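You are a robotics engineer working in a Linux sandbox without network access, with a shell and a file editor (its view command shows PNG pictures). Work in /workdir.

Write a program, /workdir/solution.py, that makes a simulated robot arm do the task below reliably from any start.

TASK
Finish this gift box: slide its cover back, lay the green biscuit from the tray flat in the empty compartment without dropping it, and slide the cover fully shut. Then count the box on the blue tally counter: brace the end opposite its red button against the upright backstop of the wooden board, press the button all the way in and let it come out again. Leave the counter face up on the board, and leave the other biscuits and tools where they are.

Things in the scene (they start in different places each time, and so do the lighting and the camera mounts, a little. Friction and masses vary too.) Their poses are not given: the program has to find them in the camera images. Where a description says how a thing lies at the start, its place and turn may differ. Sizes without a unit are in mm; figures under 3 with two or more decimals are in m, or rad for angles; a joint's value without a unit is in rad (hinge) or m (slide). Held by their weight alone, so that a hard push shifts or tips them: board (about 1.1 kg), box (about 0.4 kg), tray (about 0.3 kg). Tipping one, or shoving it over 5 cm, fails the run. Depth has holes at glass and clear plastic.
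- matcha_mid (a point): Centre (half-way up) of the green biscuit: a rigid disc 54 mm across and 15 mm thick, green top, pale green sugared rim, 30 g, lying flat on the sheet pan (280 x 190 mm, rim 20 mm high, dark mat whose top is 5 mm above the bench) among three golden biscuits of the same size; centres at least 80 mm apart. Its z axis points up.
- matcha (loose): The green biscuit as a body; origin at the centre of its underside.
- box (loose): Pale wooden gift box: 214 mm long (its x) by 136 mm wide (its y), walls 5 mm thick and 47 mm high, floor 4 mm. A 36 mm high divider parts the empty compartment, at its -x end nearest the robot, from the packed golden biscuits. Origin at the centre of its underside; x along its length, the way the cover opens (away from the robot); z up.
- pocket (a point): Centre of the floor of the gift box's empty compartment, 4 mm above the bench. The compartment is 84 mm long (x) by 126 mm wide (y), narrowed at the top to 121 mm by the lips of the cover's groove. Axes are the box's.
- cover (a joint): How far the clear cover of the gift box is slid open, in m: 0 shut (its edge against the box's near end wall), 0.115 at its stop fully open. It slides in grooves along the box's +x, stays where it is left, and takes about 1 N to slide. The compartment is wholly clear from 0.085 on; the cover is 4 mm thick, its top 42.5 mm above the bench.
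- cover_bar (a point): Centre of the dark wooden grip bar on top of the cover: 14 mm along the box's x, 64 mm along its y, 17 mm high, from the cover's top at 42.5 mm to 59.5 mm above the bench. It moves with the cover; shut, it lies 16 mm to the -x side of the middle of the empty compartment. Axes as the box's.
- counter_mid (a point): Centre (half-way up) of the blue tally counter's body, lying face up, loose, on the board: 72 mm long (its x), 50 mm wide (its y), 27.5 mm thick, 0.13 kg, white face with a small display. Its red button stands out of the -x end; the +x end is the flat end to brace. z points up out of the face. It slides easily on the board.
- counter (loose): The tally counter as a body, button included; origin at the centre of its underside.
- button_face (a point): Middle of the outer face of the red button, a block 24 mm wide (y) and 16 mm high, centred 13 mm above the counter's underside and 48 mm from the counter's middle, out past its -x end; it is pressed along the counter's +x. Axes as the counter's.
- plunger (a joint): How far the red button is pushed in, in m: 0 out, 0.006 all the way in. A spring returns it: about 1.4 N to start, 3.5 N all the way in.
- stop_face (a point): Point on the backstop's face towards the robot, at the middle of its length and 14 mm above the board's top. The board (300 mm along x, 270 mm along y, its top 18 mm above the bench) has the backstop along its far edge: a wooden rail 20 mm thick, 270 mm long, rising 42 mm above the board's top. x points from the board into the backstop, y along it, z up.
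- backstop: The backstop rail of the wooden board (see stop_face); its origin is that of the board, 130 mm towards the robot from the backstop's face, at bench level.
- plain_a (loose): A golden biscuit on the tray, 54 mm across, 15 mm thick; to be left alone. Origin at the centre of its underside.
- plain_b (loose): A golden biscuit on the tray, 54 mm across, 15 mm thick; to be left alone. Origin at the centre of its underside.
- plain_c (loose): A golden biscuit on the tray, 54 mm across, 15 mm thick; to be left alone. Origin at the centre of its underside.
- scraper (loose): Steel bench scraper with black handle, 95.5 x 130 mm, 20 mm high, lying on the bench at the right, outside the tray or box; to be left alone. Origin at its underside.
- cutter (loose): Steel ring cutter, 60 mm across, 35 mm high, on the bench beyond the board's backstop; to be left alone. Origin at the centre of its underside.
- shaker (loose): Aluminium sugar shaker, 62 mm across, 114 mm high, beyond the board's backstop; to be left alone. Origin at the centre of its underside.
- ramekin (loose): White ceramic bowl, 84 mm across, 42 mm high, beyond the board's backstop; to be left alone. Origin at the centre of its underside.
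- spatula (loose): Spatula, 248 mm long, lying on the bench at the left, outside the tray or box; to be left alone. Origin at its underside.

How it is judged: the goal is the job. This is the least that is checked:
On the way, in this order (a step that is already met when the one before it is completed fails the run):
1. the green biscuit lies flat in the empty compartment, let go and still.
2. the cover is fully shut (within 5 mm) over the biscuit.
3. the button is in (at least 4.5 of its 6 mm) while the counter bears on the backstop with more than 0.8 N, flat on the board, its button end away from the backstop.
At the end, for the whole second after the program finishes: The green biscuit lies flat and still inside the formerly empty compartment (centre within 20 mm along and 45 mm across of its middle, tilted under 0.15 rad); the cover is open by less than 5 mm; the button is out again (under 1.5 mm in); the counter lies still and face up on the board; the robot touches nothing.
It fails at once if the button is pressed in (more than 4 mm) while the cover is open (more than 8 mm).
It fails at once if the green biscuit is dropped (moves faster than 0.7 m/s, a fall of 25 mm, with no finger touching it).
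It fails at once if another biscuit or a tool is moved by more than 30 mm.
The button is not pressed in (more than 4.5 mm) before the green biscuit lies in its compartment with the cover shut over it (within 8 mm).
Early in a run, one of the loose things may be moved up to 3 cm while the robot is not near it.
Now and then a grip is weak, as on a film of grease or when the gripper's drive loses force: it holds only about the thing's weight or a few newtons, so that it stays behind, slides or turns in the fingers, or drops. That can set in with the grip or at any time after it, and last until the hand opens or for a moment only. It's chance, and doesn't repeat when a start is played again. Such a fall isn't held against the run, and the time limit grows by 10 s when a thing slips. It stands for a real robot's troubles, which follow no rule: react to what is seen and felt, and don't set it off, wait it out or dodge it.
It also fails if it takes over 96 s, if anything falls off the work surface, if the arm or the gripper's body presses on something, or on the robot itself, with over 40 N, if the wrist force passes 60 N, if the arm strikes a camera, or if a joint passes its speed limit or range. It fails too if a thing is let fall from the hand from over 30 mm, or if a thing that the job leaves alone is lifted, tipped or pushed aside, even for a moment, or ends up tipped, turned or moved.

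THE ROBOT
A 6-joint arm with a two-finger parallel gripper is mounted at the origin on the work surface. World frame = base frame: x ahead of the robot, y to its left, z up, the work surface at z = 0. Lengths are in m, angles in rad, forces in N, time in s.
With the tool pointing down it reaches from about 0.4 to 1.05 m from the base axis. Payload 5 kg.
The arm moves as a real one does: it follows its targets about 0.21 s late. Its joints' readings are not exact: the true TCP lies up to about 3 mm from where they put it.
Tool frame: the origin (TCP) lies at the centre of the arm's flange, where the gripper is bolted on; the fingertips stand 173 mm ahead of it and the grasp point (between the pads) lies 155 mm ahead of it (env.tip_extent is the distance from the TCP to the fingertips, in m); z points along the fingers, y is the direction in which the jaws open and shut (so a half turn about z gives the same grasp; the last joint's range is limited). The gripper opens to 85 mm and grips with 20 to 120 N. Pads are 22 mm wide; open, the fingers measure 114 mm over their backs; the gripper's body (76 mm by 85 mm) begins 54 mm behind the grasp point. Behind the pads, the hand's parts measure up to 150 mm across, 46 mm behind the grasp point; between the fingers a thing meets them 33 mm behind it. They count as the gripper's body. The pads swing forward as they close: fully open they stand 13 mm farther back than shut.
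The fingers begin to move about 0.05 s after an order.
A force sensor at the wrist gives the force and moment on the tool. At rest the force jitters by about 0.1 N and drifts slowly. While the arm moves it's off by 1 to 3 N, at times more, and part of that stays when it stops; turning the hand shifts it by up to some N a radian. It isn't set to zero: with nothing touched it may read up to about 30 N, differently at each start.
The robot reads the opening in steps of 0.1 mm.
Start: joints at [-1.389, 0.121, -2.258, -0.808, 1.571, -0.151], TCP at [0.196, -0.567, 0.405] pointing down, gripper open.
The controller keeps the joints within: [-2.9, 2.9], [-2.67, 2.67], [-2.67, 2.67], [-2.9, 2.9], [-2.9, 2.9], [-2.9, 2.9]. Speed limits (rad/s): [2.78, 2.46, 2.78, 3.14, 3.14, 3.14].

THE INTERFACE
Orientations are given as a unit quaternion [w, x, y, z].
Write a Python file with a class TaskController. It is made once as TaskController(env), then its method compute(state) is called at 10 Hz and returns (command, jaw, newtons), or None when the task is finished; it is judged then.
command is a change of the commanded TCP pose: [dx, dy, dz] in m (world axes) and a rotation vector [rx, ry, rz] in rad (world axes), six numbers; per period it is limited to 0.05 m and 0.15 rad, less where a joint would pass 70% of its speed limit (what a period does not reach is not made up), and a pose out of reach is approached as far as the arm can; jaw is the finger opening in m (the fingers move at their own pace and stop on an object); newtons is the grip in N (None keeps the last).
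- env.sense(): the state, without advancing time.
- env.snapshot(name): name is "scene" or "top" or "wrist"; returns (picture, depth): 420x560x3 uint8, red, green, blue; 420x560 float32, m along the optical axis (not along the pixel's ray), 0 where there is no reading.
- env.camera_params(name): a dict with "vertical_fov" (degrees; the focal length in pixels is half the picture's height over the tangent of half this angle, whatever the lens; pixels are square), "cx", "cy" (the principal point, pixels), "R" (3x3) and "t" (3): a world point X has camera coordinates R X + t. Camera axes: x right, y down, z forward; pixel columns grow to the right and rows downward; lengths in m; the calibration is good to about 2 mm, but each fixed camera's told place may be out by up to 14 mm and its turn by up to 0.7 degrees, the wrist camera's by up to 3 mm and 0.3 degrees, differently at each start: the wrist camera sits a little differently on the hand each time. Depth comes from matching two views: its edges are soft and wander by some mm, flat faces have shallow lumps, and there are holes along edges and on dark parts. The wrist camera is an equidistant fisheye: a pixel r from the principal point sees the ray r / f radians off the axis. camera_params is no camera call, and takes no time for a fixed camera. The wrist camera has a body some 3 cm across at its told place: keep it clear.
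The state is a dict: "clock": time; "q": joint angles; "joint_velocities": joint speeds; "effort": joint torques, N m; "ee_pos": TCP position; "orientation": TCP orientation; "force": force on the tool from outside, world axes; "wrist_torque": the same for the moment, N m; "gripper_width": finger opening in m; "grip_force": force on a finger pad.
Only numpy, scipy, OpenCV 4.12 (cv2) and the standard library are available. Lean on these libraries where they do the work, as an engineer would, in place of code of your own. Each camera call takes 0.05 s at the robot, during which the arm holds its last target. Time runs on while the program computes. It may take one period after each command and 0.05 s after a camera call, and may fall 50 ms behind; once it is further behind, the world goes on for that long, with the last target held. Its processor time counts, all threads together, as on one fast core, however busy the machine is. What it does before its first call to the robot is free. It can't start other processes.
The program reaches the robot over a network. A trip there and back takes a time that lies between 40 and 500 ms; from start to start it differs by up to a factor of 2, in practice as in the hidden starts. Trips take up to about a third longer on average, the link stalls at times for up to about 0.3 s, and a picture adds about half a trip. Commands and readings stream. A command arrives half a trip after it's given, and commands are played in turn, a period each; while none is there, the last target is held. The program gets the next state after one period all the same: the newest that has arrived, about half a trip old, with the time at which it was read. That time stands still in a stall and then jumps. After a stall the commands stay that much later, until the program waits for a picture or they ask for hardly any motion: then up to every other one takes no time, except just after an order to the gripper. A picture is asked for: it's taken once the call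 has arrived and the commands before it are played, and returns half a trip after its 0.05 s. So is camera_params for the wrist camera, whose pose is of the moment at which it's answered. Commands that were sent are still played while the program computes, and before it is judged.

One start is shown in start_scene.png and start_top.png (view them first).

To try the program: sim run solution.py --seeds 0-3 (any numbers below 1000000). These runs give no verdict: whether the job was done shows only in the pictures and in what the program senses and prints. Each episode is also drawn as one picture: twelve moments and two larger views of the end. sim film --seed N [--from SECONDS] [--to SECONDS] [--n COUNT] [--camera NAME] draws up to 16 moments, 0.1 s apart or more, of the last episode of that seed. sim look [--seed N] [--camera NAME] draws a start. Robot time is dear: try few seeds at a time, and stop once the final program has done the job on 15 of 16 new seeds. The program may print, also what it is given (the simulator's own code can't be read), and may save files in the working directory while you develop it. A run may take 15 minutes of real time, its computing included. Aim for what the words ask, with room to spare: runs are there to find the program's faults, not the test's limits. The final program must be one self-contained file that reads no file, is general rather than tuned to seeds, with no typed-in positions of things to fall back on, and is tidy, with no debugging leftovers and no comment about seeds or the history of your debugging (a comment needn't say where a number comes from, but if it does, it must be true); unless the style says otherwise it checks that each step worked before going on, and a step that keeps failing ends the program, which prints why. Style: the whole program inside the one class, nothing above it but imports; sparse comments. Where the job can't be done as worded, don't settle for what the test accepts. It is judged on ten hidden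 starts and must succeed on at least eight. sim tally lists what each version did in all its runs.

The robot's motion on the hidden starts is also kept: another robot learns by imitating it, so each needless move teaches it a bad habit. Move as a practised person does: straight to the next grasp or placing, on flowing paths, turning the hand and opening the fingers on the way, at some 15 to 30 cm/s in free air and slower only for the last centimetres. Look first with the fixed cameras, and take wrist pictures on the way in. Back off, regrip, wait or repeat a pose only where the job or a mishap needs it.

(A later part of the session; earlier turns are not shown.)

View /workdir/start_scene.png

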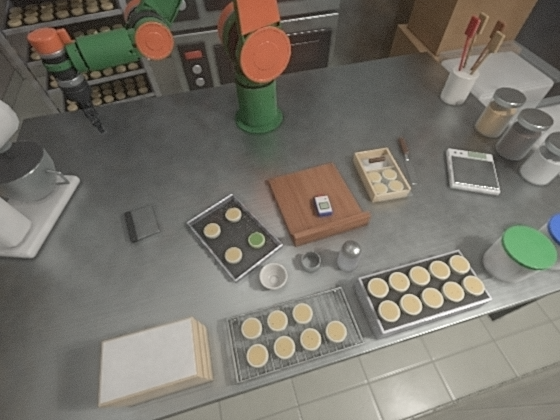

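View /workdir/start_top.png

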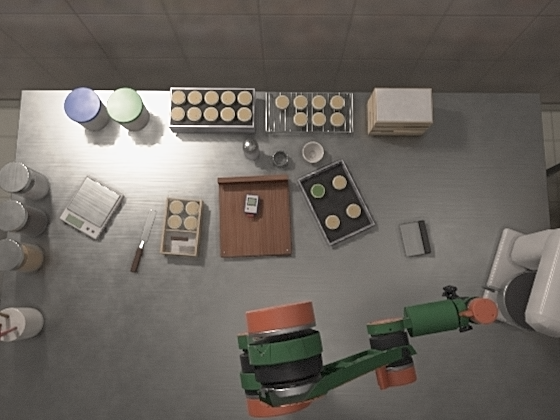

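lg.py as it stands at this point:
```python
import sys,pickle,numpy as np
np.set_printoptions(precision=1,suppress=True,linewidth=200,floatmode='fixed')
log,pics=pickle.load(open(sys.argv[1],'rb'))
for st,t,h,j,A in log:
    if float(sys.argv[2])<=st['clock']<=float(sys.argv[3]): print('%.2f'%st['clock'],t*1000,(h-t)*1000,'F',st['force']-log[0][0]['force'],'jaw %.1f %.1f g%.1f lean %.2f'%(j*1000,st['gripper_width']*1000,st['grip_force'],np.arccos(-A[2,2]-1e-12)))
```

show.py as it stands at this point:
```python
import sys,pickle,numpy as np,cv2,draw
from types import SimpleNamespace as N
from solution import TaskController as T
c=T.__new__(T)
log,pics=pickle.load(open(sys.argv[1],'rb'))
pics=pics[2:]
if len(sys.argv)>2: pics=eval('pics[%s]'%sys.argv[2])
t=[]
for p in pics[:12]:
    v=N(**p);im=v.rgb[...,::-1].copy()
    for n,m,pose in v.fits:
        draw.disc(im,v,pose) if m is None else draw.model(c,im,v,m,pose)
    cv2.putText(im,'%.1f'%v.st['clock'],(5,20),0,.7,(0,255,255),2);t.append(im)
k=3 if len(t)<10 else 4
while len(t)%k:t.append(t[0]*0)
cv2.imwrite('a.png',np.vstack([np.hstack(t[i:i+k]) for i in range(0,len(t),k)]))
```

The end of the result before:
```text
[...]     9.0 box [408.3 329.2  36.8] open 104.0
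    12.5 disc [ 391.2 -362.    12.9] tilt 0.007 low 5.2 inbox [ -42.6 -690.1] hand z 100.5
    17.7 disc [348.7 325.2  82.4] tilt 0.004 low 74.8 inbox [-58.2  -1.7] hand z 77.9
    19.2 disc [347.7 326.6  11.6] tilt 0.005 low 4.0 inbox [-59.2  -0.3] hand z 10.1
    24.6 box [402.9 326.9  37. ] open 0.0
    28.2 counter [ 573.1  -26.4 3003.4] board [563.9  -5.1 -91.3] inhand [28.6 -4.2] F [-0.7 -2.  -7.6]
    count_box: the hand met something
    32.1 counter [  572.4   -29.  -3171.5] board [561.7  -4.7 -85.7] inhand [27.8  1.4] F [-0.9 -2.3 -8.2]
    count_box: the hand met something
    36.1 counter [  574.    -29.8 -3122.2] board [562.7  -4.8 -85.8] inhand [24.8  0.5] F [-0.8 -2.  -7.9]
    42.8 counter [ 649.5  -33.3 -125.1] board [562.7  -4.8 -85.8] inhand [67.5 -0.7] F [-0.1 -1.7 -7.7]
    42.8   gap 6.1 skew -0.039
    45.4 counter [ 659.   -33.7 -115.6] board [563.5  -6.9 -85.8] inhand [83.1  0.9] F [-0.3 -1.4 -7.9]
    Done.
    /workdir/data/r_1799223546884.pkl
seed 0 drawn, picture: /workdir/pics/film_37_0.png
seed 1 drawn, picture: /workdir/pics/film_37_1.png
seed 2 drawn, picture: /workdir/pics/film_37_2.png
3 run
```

```bash
cd /workdir; python3 lg.py data/r_1799223535149.pkl 30.5 38.2; echo; python3 lg.py data/r_1799223533287.pkl 35 37.3; echo; python3 lg.py data/r_1799223546884.pkl 28.6 30.5;echo; python3 lg.py data/r_1799223546884.pkl 42.8 44.6; echo; python3 lg.py data/r_1799223535149.pkl 5.3 8;  python3 show.py data/r_1799223535149.pkl 6:; cp a.png b.png;  python3 show.py data/r_1799223546884.pkl 6:
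```

View /workdir/b.png

View /workdir/a.png

```text
30.53 [  604.8    20.3    22.9 -2955.7     0.0] [ 0.2 -0.5  1.6 -0.2 -0.5] F [ 0.9 -1.6  0.2] jaw 0.0 67.8 g0.0 lean 0.00
30.63 [  604.8    20.3    22.9 -2955.7     0.0] [ 0.3 -0.5  1.4 -0.2 -0.8] F [ 0.5 -0.7  0.9] jaw 0.0 54.8 g0.4 lean 0.00
30.73 [  604.8    20.3    25.8 -2955.7     0.0] [ 0.8 -0.5 -1.1 -0.2 -2.4] F [ 0.7 -1.3  0.5] jaw 0.0 51.8 g24.5 lean 0.00
30.83 [  605.0    19.9    31.5 -2939.5     0.0] [  0.6  -0.2  -6.9 -16.4  -2.3] F [ 1.3 -1.2  7.5] jaw 0.0 51.8 g25.0 lean 0.00
30.93 [  605.8    18.8    31.9 -2888.5     0.0] [ -0.1   1.0  -7.3 -67.4  -2.4] F [-2.4 -1.1 13.2] jaw 0.0 51.8 g25.4 lean 0.00
31.03 [  606.9    17.0    31.9 -2810.9     0.0] [  -1.3    2.8   -7.2 -145.0   -2.4] F [-2.0 -1.1 10.3] jaw 0.0 51.8 g25.2 lean 0.00
31.13 [  608.5    14.6    31.9 -2706.6     0.0] [  -3.1    5.2   -6.8 -246.5    0.1] F [ 1.0 -1.6 -1.2] jaw 0.0 51.8 g24.8 lean 0.00
31.23 [  610.4    11.6    31.9 -2577.6     0.0] [  -4.8    8.0   -3.5 -359.5    0.6] F [ 1.1 -0.9 -1.6] jaw 0.0 51.8 g24.8 lean 0.00
31.33 [  612.4     8.6    31.9 -2443.3     0.0] [  -5.4   10.3    1.0 -454.7   -3.2] F [ 0.9 -1.3 -0.3] jaw 0.0 51.8 g24.8 lean 0.00
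31.43 [  614.3     5.5    31.9 -2309.1     0.0] [  -7.0   12.0    2.2 -524.6   -3.1] F [ 0.7 -1.7 -0.6] jaw 0.0 51.8 g24.8 lean 0.00
31.53 [  616.3     2.4    31.9 -2174.8     0.0] [  -8.7   13.1    1.8 -568.4   -1.4] F [ 1.0 -0.8 -0.6] jaw 0.0 51.8 g24.8 lean 0.00
31.63 [  618.3    -0.7    31.9 -2040.6     0.0] [  -8.9   13.5    1.9 -590.0   -1.3] F [ 0.8 -0.2 -0.8] jaw 0.0 51.8 g24.8 lean 0.00
31.73 [  620.3    -3.8    31.9 -1906.3     0.0] [  -8.8   13.7    2.0 -599.2   -1.4] F [ 0.9 -0.2 -0.5] jaw 0.0 51.8 g24.8 lean 0.00
31.83 [  622.3    -6.8    31.9 -1772.1     0.0] [  -8.8   13.7    1.9 -602.9   -1.2] F [ 1.2  0.2 -1.3] jaw 0.0 51.8 g24.8 lean 0.00
31.93 [  624.3    -9.9    31.9 -1637.8     0.0] [  -8.9   13.7    1.9 -604.3   -0.9] F [ 0.3 -0.8 -1.5] jaw 0.0 51.8 g24.8 lean 0.00
32.03 [  626.3   -13.0    31.9 -1503.6     0.0] [  -8.9   13.7    1.9 -604.8   -0.7] F [ 0.5 -0.0 -0.8] jaw 0.0 51.8 g24.8 lean 0.00
32.13 [  628.3   -16.1    31.9 -1369.4     0.0] [  -8.9   13.7    1.9 -605.0   -0.5] F [ 0.3  0.1 -0.7] jaw 0.0 51.8 g24.8 lean 0.00
32.23 [  630.3   -19.2    31.9 -1235.1     0.0] [  -8.9   13.7    1.9 -605.1   -0.3] F [ 0.4 -0.1 -1.5] jaw 0.0 51.8 g24.8 lean 0.00
32.33 [  632.3   -22.3    31.9 -1100.9     0.0] [  -8.9   13.7    1.9 -605.1   -0.0] F [ 0.3 -0.4 -1.8] jaw 0.0 51.8 g24.8 lean 0.00
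32.43 [ 634.3  -25.3   31.9 -966.6    0.0] [  -8.9   13.7    1.9 -605.1    0.2] F [-0.1 -0.6 -0.9] jaw 0.0 51.8 g24.8 lean 0.00
32.53 [ 636.3  -28.4   31.9 -832.4    0.0] [  -8.9   13.7    1.9 -605.1    0.4] F [ 0.2  0.4 -1.1] jaw 0.0 51.8 g24.8 lean 0.00
32.63 [ 638.2  -31.5   31.9 -698.1    0.0] [  -8.9   13.7    1.9 -605.1    0.7] F [ 0.4 -0.2 -0.9] jaw 0.0 51.8 g24.8 lean 0.00
32.73 [ 640.2  -34.6   31.9 -563.9    0.0] [  -8.9   13.7    1.9 -605.1    0.9] F [ 0.2  0.5 -1.0] jaw 0.0 51.8 g24.8 lean 0.00
32.83 [ 642.2  -37.7   31.9 -429.6    0.0] [  -8.9   13.7    1.9 -605.1    1.0] F [-0.4  0.1 -1.0] jaw 0.0 51.8 g24.8 lean 0.00
32.93 [ 644.1  -40.5   31.9 -306.8    0.0] [  -8.7   13.5    1.9 -593.7    1.2] F [-0.6 -0.3 -1.4] jaw 0.0 51.8 g24.8 lean 0.00
33.03 [ 645.5  -42.7   31.9 -210.5    0.0] [  -8.2   12.6    2.0 -555.8    1.4] F [-0.8  0.2 -1.3] jaw 0.0 51.8 g24.8 lean 0.00
33.13 [ 646.5  -44.3   31.9 -140.9    0.0] [  -7.2   11.1    2.0 -491.2    1.5] F [-0.2  0.5 -1.8] jaw 0.0 51.8 g24.8 lean 0.00
33.23 [ 650.3  -45.5   31.2 -102.4    0.0] [  -9.0    9.2    2.6 -397.3    1.6] F [-0.4  0.2 -1.2] jaw 0.0 51.8 g24.8 lean 0.00
33.33 [659.9 -46.5  29.2 -98.2   0.0] [ -16.7    7.4    4.7 -278.3    1.7] F [-0.8 -0.1 -1.0] jaw 0.0 51.8 g24.8 lean 0.00
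33.43 [665.9 -47.1  25.3 -98.2   0.0] [ -21.2    5.5    8.5 -173.9    1.8] F [-1.2 -0.3 -0.6] jaw 0.0 51.8 g24.8 lean 0.00
33.53 [668.0 -47.3  23.4 -98.2   0.0] [-21.8   3.8  10.4 -93.5   1.6] F [-1.6 -0.4 -0.8] jaw 0.0 51.8 g24.8 lean 0.00
33.63 [668.0 -47.3  23.4 -98.2   0.0] [-18.8   2.4  10.0 -41.6   1.2] F [-1.3 -0.1 -1.1] jaw 0.0 51.8 g24.8 lean 0.00
33.73 [668.0 -47.3  23.4 -98.2   0.0] [-12.2   1.0   9.0 -17.2   2.1] F [-1.7 -0.1 -1.0] jaw 0.0 51.8 g24.8 lean 0.00
33.83 [668.0 -47.3  23.4 -98.2   0.0] [-4.6 -0.6  6.3 -7.6  3.8] F [-0.2 -0.6 -0.7] jaw 0.0 51.8 g24.8 lean 0.00
33.93 [668.0 -47.3  23.4 -98.2   0.0] [-1.4 -1.0  1.9 -3.5  0.9] F [-3.4 -0.6 -0.5] jaw 64.0 51.8 g24.5 lean 0.00
34.03 [668.0 -47.3  23.4 -98.2   0.0] [-0.2 -0.9  0.4 -2.0  1.0] F [-6.5 -1.0 24.8] jaw 64.0 51.3 g20.7 lean 0.00
34.13 [666.2 -47.1  23.7 -98.2  -9.4] [ 1.9 -1.0  0.1 -1.1 10.5] F [-6.9 -2.2 20.7] jaw 64.0 51.2 g22.0 lean 0.01
34.23 [660.9 -46.6  24.8 -98.2 -37.4] [ 6.7 -1.4 -1.6 -0.7 36.2] F [-1.2 -0.4  0.1] jaw 64.0 63.3 g0.0 lean 0.04
34.33 [652.2 -45.8  26.5 -98.2 -82.6] [15.4 -2.1 -3.3 -0.5 81.3] F [-1.2 -0.3 -0.1] jaw 64.0 64.0 g0.0 lean 0.08
34.43 [ 642.8  -44.8   28.3  -98.2 -131.3] [ 24.4  -2.8  -5.5  -0.3 128.2] F [-1.2 -0.4  0.2] jaw 64.0 64.0 g0.0 lean 0.13
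34.53 [ 633.4  -43.9   30.1  -98.2 -180.0] [ 31.7  -3.2  -8.3  -0.1 166.6] F [-1.5 -0.1  0.1] jaw 64.0 64.0 g0.0 lean 0.18
34.63 [ 624.1  -43.0   31.9  -98.2 -228.7] [ 37.0  -3.7 -10.1   0.1 192.6] F [-1.3 -0.2 -0.0] jaw 64.0 64.0 g0.0 lean 0.23
34.73 [ 614.7  -42.1   33.8  -98.2 -277.4] [ 39.8  -4.0 -10.4   0.6 206.5] F [-0.7 -0.5  0.4] jaw 64.0 64.0 g0.0 lean 0.28
34.83 [ 606.0  -41.2   35.5  -98.2 -322.6] [ 40.2  -4.0  -9.5   1.3 209.6] F [-1.0  0.3  0.4] jaw 64.0 64.0 g0.0 lean 0.32
34.93 [ 600.6  -40.7   36.5  -98.2 -350.6] [ 37.1  -3.7  -7.5   1.6 193.0] F [-1.2 -0.0 -0.2] jaw 64.0 64.0 g0.0 lean 0.35
35.03 [ 598.8  -40.5   36.9  -98.2 -360.0] [ 30.2  -3.1  -5.3   1.5 155.8] F [-0.7 -0.4 -0.2] jaw 64.0 64.0 g0.0 lean 0.36
35.13 [ 598.8  -40.5   36.9  -98.2 -360.0] [ 21.1  -2.2  -3.4   1.5 108.3] F [-0.5 -1.2  0.5] jaw 0.0 64.0 g0.0 lean 0.36
35.23 [ 598.8  -40.5   36.9  -98.2 -360.0] [12.9 -1.4 -1.3  1.6 64.9] F [-0.9 -0.5  0.5] jaw 0.0 64.0 g0.0 lean 0.36
35.33 [ 598.8  -40.5   36.9  -98.2 -360.0] [ 7.2 -0.9  0.9  1.6 33.8] F [-1.1 -0.5  0.6] jaw 0.0 64.0 g0.0 lean 0.36
35.43 [ 598.8  -40.5   36.9  -98.2 -360.0] [ 3.9 -0.6  2.0  1.5 16.2] F [-1.2 -0.9  0.3] jaw 0.0 50.9 g0.0 lean 0.36
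35.53 [ 598.8  -40.5   36.9  -98.2 -360.0] [ 1.7 -0.4  1.4  0.9  7.1] F [-1.3 -0.7  0.4] jaw 0.0 35.8 g0.0 lean 0.36
35.63 [ 598.8  -40.5   36.9  -98.2 -360.0] [ 0.3 -0.3  0.6  0.6  2.1] F [-1.1 -0.4  0.2] jaw 0.0 20.8 g0.0 lean 0.36
35.73 [ 600.9  -40.8   36.5  -98.3 -360.0] [-2.1 -0.0  0.7  0.1 -0.2] F [-1.2 -0.3  0.5] jaw 0.0 5.7 g0.0 lean 0.36
36.13 [ 604.2  -41.3   35.8  -98.3 -360.0] [-5.4  0.5  1.4  0.1 -0.3] F [-1.2 -0.5  0.6] jaw 0.0 0.0 g0.0 lean 0.36
36.23 [ 607.6  -41.9   35.1  -98.3 -360.0] [-8.7  1.0  2.1  0.1 -0.3] F [-1.4 -0.4  0.4] jaw 0.0 0.0 g0.0 lean 0.36
36.33 [ 610.9  -42.4   34.5  -98.3 -360.0] [-11.1   1.4   3.0   0.0   0.1] F [-1.6 -0.4  0.5] jaw 0.0 0.0 g0.0 lean 0.36
36.43 [ 614.3  -42.9   33.8  -98.3 -360.0] [-12.1   1.5   3.6   0.1   0.7] F [-1.6 -0.3  0.4] jaw 0.0 0.0 g0.0 lean 0.36
36.53 [ 616.3  -43.3   33.4  -98.3 -360.0] [-11.0   1.3   3.2   0.1   0.7] F [-0.7 -0.5  0.5] jaw 0.0 0.0 g0.0 lean 0.36
36.63 [ 616.3  -43.3   33.4  -98.3 -360.0] [-8.0  0.8  2.1 -0.0 -0.1] F [-3.8 -0.7  4.7] jaw 0.0 0.0 g1.8 lean 0.36
36.73 [ 616.3  -43.3   33.4  -98.3 -360.0] [-4.9  0.3  1.3 -0.0 -0.3] F [-5.0 -0.7  6.7] jaw 0.0 0.0 g2.7 lean 0.36
36.83 [ 617.2  -43.4   33.0  -98.3 -360.0] [-0.7 -0.4  0.6  0.0 -0.0] F [-4.4 -0.9  7.4] jaw 0.0 0.0 g2.6 lean 0.36
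37.12 [ 618.0  -43.4   32.7  -98.3 -360.0] [-1.6 -0.3  1.0  0.0 -0.1] F [-4.4 -0.3  7.2] jaw 0.0 0.0 g2.7 lean 0.36
37.23 [ 618.0  -43.4   32.7  -98.3 -360.0] [-1.5 -0.4  1.0  0.0 -0.1] F [-4.5 -0.4  6.8] jaw 0.0 0.0 g2.6 lean 0.36
37.33 [ 618.0  -43.4   32.7  -98.3 -360.0] [-1.1 -0.4  1.1  0.0  0.1] F [-4.5 -0.4  6.4] jaw 0.0 0.0 g2.6 lean 0.36
37.42 [ 615.5  -43.2   33.3  -98.3 -360.0] [ 2.8 -0.8 -0.1  0.0  0.2] F [-4.5 -0.2  8.2] jaw 0.0 0.0 g3.0 lean 0.36
37.71 [ 611.0  -42.7   34.5  -98.3 -359.8] [ 7.3 -1.2 -1.3  0.0 -0.1] F [-4.7 -0.3  7.7] jaw 0.0 0.0 g2.9 lean 0.36
37.81 [ 607.1  -42.4   36.2  -98.3 -352.8] [11.3 -1.6 -3.1  0.0 -7.1] F [-4.8 -0.4  7.8] jaw 0.0 0.0 g2.9 lean 0.35
37.91 [ 605.2  -42.2   38.4  -98.3 -336.5] [ 12.9  -1.8  -5.3   0.0 -23.6] F [-4.4 -0.8  7.3] jaw 0.0 0.0 g2.8 lean 0.34
38.01 [ 603.9  -42.0   41.8  -98.3 -307.8] [ 11.7  -1.4  -8.3   0.0 -52.2] F [-3.6 -1.5  3.8] jaw 0.0 0.0 g1.7 lean 0.31
38.11 [ 601.7  -41.8   47.6  -98.3 -258.8] [  9.7  -0.8 -13.0  -0.2 -98.1] F [-1.1 -0.5  0.5] jaw 0.0 0.0 g0.0 lean 0.26

35.24 [ 606.8  114.7   35.8   92.9 -360.0] [-6.2 -0.3  1.4 -6.6 -0.3] F [ 0.6  1.1 -0.1] jaw 0.0 0.0 g0.0 lean 0.36
35.34 [ 610.6  114.6   35.1   97.0 -360.0] [ -9.9  -0.2   2.1 -10.6  -0.3] F [ 0.6  1.1 -0.2] jaw 0.0 0.0 g0.0 lean 0.36
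35.44 [ 614.3  114.5   34.5  101.0 -360.0] [-12.7  -0.1   2.9 -14.6  -0.0] F [0.4 1.2 0.1] jaw 0.0 0.0 g0.0 lean 0.36
35.54 [ 618.0  114.5   33.8  105.1 -360.0] [-13.7  -0.1   3.5 -15.9   0.5] F [ 0.6  1.0 -0.2] jaw 0.0 0.0 g0.0 lean 0.36
35.64 [ 620.4  114.4   33.4  107.7 -360.0] [-12.5  -0.1   3.2 -14.7   0.7] F [0.7 1.0 0.0] jaw 0.0 0.0 g0.0 lean 0.36
35.73 [ 620.4  114.4   33.4  107.7 -360.0] [ -9.3  -0.2   2.2 -11.0   0.1] F [-0.8  0.8  2.1] jaw 0.0 0.0 g0.9 lean 0.36
35.84 [ 620.4  114.4   33.4  107.7 -360.0] [-5.7 -0.2  1.2 -6.5 -0.4] F [-2.0  2.2  4.7] jaw 0.0 -0.0 g2.0 lean 0.36
35.94 [ 621.2  114.5   33.0  107.7 -360.0] [-0.8 -0.4  0.8 -0.6  0.1] F [-3.2  2.5  6.8] jaw 0.0 -0.0 g2.8 lean 0.36
36.23 [ 622.1  114.6   32.7  107.7 -360.0] [-1.6 -0.5  1.1 -0.3 -0.0] F [-2.8  0.9  6.3] jaw 0.0 -0.0 g2.6 lean 0.36
36.33 [ 622.1  114.6   32.7  107.7 -360.0] [-1.5 -0.5  1.1 -0.1  0.0] F [-3.0  0.9  5.8] jaw 0.0 -0.0 g2.5 lean 0.36
36.43 [ 622.1  114.6   32.7  107.7 -360.0] [-1.2 -0.5  1.2 -0.1  0.2] F [-3.0  0.9  5.5] jaw 0.0 -0.0 g2.5 lean 0.36
36.53 [ 619.6  114.3   33.3  107.7 -360.0] [ 2.8 -0.2 -0.1 -0.1  0.3] F [-4.3  1.3  7.4] jaw 0.0 -0.0 g3.5 lean 0.36
36.83 [ 615.1  113.8   34.5  107.7 -359.8] [ 7.3  0.3 -1.2 -0.1  0.0] F [-3.4  0.5  7.9] jaw 0.0 0.0 g3.2 lean 0.36
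36.92 [ 611.2  113.4   36.2  107.7 -352.8] [11.3  0.7 -3.0 -0.1 -7.0] F [-3.3  0.4  7.9] jaw 0.0 0.0 g3.2 lean 0.35
37.02 [ 609.3  113.2   38.4  107.7 -336.5] [ 13.0   0.9  -5.2  -0.1 -23.3] F [-2.7  0.4  7.3] jaw 0.0 0.0 g2.9 lean 0.34
37.12 [ 608.0  113.1   41.8  107.7 -307.8] [ 12.3   0.9  -8.3   0.1 -52.1] F [-1.8  0.6  3.9] jaw 0.0 0.0 g2.0 lean 0.31
37.23 [ 605.8  112.8   47.6  107.7 -258.8] [ 10.0   1.0 -13.1   0.6 -98.5] F [ 0.7  1.0 -0.2] jaw 0.0 0.0 g0.0 lean 0.26

28.62 [  582.9   -26.8    90.2 -3045.1     0.0] [19.8 -1.1 35.1 -2.5 -1.1] F [-0.2 -0.2  0.0] jaw 70.7 70.7 g0.0 lean 0.00
28.72 [  575.1   -26.5    71.0 -3043.9     0.0] [27.5 -1.9 52.8 -4.4 -5.8] F [ 0.7 -0.5  0.7] jaw 70.7 70.7 g0.0 lean 0.00
28.82 [  573.1   -26.4    54.4 -3043.6     0.0] [25.3 -1.8 62.3 -4.4 -6.4] F [ 0.3 -0.0  0.9] jaw 70.7 70.7 g0.0 lean 0.00
28.92 [  573.1   -26.4    42.0 -3043.6     0.0] [18.4 -1.4 62.7 -3.5 -5.1] F [-0.4  0.2  0.0] jaw 70.7 70.7 g0.0 lean 0.00
29.02 [  573.1   -26.4    34.5 -3043.6     0.0] [10.8 -1.1 54.7 -2.4 -4.6] F [-0.4 -0.2 -0.0] jaw 70.7 70.7 g0.0 lean 0.00
29.12 [  573.1   -26.4    29.9 -3043.6     0.0] [ 4.0 -0.6 41.0 -1.9 -0.6] F [-0.5 -0.4 -0.3] jaw 70.7 70.7 g0.0 lean 0.00
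29.22 [  573.1   -26.4    25.3 -3043.6     0.0] [-0.5 -0.2 27.9 -1.6  5.2] F [-0.5 -0.9  0.4] jaw 70.7 70.7 g0.0 lean 0.00
29.32 [  573.1   -26.4    22.9 -3043.6     0.0] [-3.5  0.3 16.4 -1.4 10.5] F [-0.5 -0.2 -1.1] jaw 70.7 70.7 g0.0 lean 0.00
29.42 [  573.1   -26.4    22.9 -3043.6     0.0] [-3.7  0.3  8.6 -1.0 10.2] F [-0.5 -0.4 -0.4] jaw 70.7 70.7 g0.0 lean 0.00
29.52 [  573.1   -26.4    22.9 -3043.6     0.0] [-1.4 -0.1  6.1 -0.6  3.9] F [-0.4 -0.1  0.1] jaw 0.0 70.7 g0.0 lean 0.00
29.62 [  573.1   -26.4    22.9 -3043.6     0.0] [ 0.5 -0.5  4.8 -0.4 -1.2] F [-0.2 -0.3  0.2] jaw 0.0 70.7 g0.0 lean 0.00
29.72 [  573.1   -26.4    22.9 -3043.6     0.0] [ 0.6 -0.6  2.8 -0.3 -1.5] F [-0.6 -0.1  0.1] jaw 0.0 63.7 g0.0 lean 0.00
29.82 [  573.1   -26.4    25.7 -3043.6     0.0] [ 0.7 -0.6 -0.7 -0.2 -2.4] F [-8.6  0.9 22.5] jaw 0.0 54.5 g19.6 lean 0.00
29.92 [  573.4   -26.4    31.5 -3028.2     0.0] [  0.7  -0.6  -6.2 -15.6  -3.4] F [-5.4  0.6 13.0] jaw 0.0 54.4 g21.3 lean 0.00
30.02 [  574.4   -26.5    31.9 -2978.6     0.0] [ -0.3  -0.5  -6.6 -65.2  -3.4] F [-5.5  0.6 13.0] jaw 0.0 54.4 g21.3 lean 0.00
30.12 [  575.9   -26.6    31.9 -2902.8     0.0] [  -1.9   -0.4   -6.4 -140.4   -2.4] F [-0.2 -0.6 -0.1] jaw 0.0 54.1 g23.6 lean 0.00
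30.22 [  575.9   -26.6    31.9 -2902.8     0.0] [  -1.9   -0.4   -4.5 -132.2    0.0] F [-0.8  0.2 -2.2] jaw 70.0 54.1 g23.9 lean 0.00
30.32 [  575.9   -26.6    31.9 -2902.8     0.0] [  -0.8   -0.6   -0.0 -104.3   -2.7] F [-0.2 -0.4 -1.7] jaw 70.0 54.1 g24.0 lean 0.00
30.42 [  575.9   -26.6    31.9 -2902.8     0.0] [  0.2  -0.8   2.6 -56.2  -4.6] F [-0.4 -0.3  0.1] jaw 70.0 61.2 g0.0 lean 0.00

42.98 [ 588.4  -27.4   35.8  -85.8 -360.0] [-6.2  0.5  1.4  0.1 -0.4] F [0.1 0.1 0.2] jaw 0.0 0.0 g0.0 lean 0.36
43.08 [ 592.1  -28.0   35.1  -85.8 -360.0] [-9.8  1.1  2.1  0.1 -0.4] F [-0.2  0.2  0.1] jaw 0.0 0.0 g0.0 lean 0.36
43.17 [ 595.8  -28.5   34.5  -85.8 -360.0] [-12.6   1.5   3.0   0.0   0.0] F [-0.1  0.1  0.2] jaw 0.0 0.0 g0.0 lean 0.36
43.27 [ 599.5  -29.1   33.8  -85.8 -360.0] [-13.6   1.6   3.6   0.0   0.7] F [-0.2  0.2  0.1] jaw 0.0 0.0 g0.0 lean 0.36
43.38 [ 601.8  -29.5   33.4  -85.8 -360.0] [-12.4   1.4   3.3   0.0   0.8] F [-0.5  0.4  0.8] jaw 0.0 0.0 g0.6 lean 0.36
43.48 [ 601.8  -29.5   33.4  -85.8 -360.0] [-8.8  0.9  2.2  0.0  0.4] F [-2.1  0.8  6.8] jaw 0.0 -0.0 g2.3 lean 0.36
43.58 [ 601.8  -29.5   33.4  -85.8 -360.0] [-5.3  0.4  1.4  0.0  0.1] F [-4.1  0.4 10.1] jaw 0.0 -0.0 g3.5 lean 0.36
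43.67 [ 599.1  -29.2   34.2  -85.8 -360.0] [ 3.1 -0.7 -0.3  0.1  0.6] F [-8.7  1.0 12.7] jaw 0.0 0.0 g6.3 lean 0.36
43.97 [ 594.6  -28.8   35.8  -85.8 -357.6] [ 7.8 -1.1 -1.9  0.1 -1.9] F [-7.5  1.3 16.8] jaw 0.0 0.0 g6.5 lean 0.36
44.07 [ 591.5  -28.6   38.1  -85.8 -344.3] [ 10.8  -1.4  -4.2   0.1 -15.3] F [-7.6  1.4 16.6] jaw 0.0 0.0 g6.6 lean 0.34
44.17 [ 590.3  -28.5   40.9  -85.8 -321.2] [ 11.9  -1.5  -6.8   0.1 -38.2] F [-3.5  0.8 11.0] jaw 0.0 0.0 g3.8 lean 0.32
44.27 [ 588.3  -28.3   46.0  -85.8 -277.0] [ 11.6  -1.2 -11.4   0.0 -81.8] F [-2.5 -0.7  3.9] jaw 0.0 0.0 g1.9 lean 0.28
44.37 [ 585.6  -28.1   52.7  -85.8 -218.6] [  10.3   -0.8  -16.8   -0.2 -134.3] F [ 0.0  0.6 -0.4] jaw 0.0 0.0 g0.0 lean 0.22
44.47 [ 583.0  -27.8   59.5  -85.8 -160.0] [  10.0   -0.9  -20.6    0.4 -176.4] F [ 0.0  0.3 -0.5] jaw 0.0 0.0 g0.0 lean 0.16
44.57 [ 580.4  -27.6   66.3  -85.8 -101.4] [  11.5   -1.2  -23.0    0.0 -204.1] F [ 0.1  0.4 -0.4] jaw 0.0 0.0 g0.0 lean 0.10

5.42 [ 337.7  443.6   68.9  -99.1 -360.0] [ 2.7  9.1  3.9 -9.2  0.8] F [-1.3 -0.5  0.3] jaw 46.0 46.0 g0.0 lean 0.36
5.53 [ 338.6  438.1   63.2  -95.3 -360.0] [  1.8  15.0   9.5 -12.5   0.8] F [-1.2 -0.6  0.4] jaw 46.0 46.0 g0.0 lean 0.36
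5.62 [ 341.7  437.7   58.2  -95.3 -360.0] [ -1.4  15.3  14.4 -11.7   0.6] F [-1.2 -0.1  0.5] jaw 46.0 46.0 g0.0 lean 0.36
5.72 [ 346.8  437.2   55.5  -95.3 -360.0] [-7.3 12.9 15.7 -5.9  0.3] F [-0.6 -0.3  1.0] jaw 46.0 46.0 g0.0 lean 0.36
5.83 [ 352.6  436.7   54.8  -95.3 -360.0] [-14.1   7.0  13.2  -2.8   0.3] F [-1.4 -0.8  0.4] jaw 46.0 46.0 g0.0 lean 0.36
5.92 [ 358.3  436.1   54.1  -95.3 -360.0] [-18.8   3.1  10.1  -1.8   0.4] F [-1.3 -0.8  0.9] jaw 46.0 46.0 g0.0 lean 0.36
6.03 [ 364.1  435.6   53.4  -95.3 -360.0] [-22.1   1.3   5.5  -1.6  -1.7] F [-1.5 -0.1  0.6] jaw 46.0 46.0 g0.0 lean 0.36
6.12 [ 369.9  435.0   52.8  -95.3 -360.0] [-23.3   0.9   2.2  -1.5  -3.3] F [-1.6 -0.3 -0.1] jaw 46.0 46.0 g0.0 lean 0.36
6.22 [ 375.7  434.5   52.2  -95.3 -360.0] [-22.8   1.5   1.8  -0.9  -2.0] F [-2.8 -1.5  0.7] jaw 46.0 46.0 g0.7 lean 0.36
6.33 [ 381.5  433.9   51.8  -95.3 -360.0] [-22.4   1.9   2.6  -0.2  -0.4] F [-2.7 -0.5  0.4] jaw 46.0 46.0 g0.4 lean 0.36
6.42 [ 387.3  433.3   51.4  -95.3 -360.0] [-22.2   2.1   3.2   0.3   1.0] F [-2.8 -0.3 -0.1] jaw 46.0 46.0 g0.4 lean 0.36
6.53 [ 393.1  432.8   51.1  -95.3 -360.0] [-22.2   2.2   3.1   0.4   1.1] F [-2.9 -0.8  2.6] jaw 46.0 46.0 g1.0 lean 0.36
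6.62 [ 398.9  432.2   50.7  -95.3 -360.0] [-22.3   2.1   2.5   0.2   0.6] F [-2.8  0.1  2.7] jaw 46.0 46.0 g1.0 lean 0.36
6.72 [ 404.7  431.7   50.4  -95.3 -360.0] [-22.5   1.9   2.0   0.0   0.0] F [-2.2  0.1  2.7] jaw 46.0 46.0 g1.0 lean 0.36
6.83 [ 410.5  431.1   50.1  -95.3 -360.0] [-22.6   1.8   1.8  -0.0  -0.1] F [-2.3 -0.1  2.8] jaw 46.0 46.0 g1.0 lean 0.36
6.92 [ 416.3  430.6   49.7  -95.3 -360.0] [-22.6   1.8   1.9   0.0   0.1] F [-2.9  0.0  3.4] jaw 46.0 46.0 g1.0 lean 0.36
7.03 [ 422.1  430.0   49.4  -95.3 -360.0] [-22.5   1.9   2.0   0.0   0.2] F [-2.5 -0.6  2.7] jaw 46.0 46.0 g1.0 lean 0.36
7.12 [ 427.9  429.5   49.1  -95.3 -360.0] [-22.5   1.9   2.0   0.0   0.2] F [-2.8  0.1  3.4] jaw 46.0 46.0 g1.0 lean 0.36
7.22 [ 433.7  428.9   48.7  -95.3 -360.0] [-22.6   1.8   1.9   0.0   0.1] F [-2.3  0.1  2.5] jaw 46.0 46.0 g0.9 lean 0.36
7.33 [ 436.5  428.6   48.6  -95.3 -360.0] [-19.6   1.5   1.7  -0.0  -0.0] F [-2.2 -0.1  2.6] jaw 46.0 46.0 g1.0 lean 0.36
7.42 [ 436.5  428.6   48.6  -95.3 -360.0] [-13.8   1.0   1.3  -0.0  -0.0] F [-2.8 -0.0  2.7] jaw 46.0 46.0 g1.0 lean 0.36
7.53 [ 436.5  428.6   48.6  -95.3 -360.0] [-8.1  0.4  1.0 -0.0  0.0] F [-2.2 -0.0  2.7] jaw 46.0 46.0 g1.0 lean 0.36
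7.62 [ 436.5  428.6   51.3  -95.3 -360.0] [-3.2  0.0 -2.0 -0.3  0.2] F [-2.2 -0.2  2.1] jaw 46.0 46.0 g0.9 lean 0.36
7.72 [ 436.3  428.7   59.3  -95.3 -358.4] [ -0.7  -0.3 -10.3  -0.5  -1.6] F [-2.1  0.3  2.2] jaw 46.0 46.0 g0.8 lean 0.36
7.83 [ 435.5  428.7   69.1  -95.3 -326.8] [  0.4  -0.6 -20.3  -0.3 -33.8] F [-1.8  0.6  1.5] jaw 70.0 46.0 g0.6 lean 0.33
7.92 [ 434.1  428.9   76.4  -95.3 -261.0] [   1.2   -1.2  -27.5   -0.6 -101.2] F [-1.2 -0.0  0.1] jaw 70.0 46.0 g0.0 lean 0.26
```

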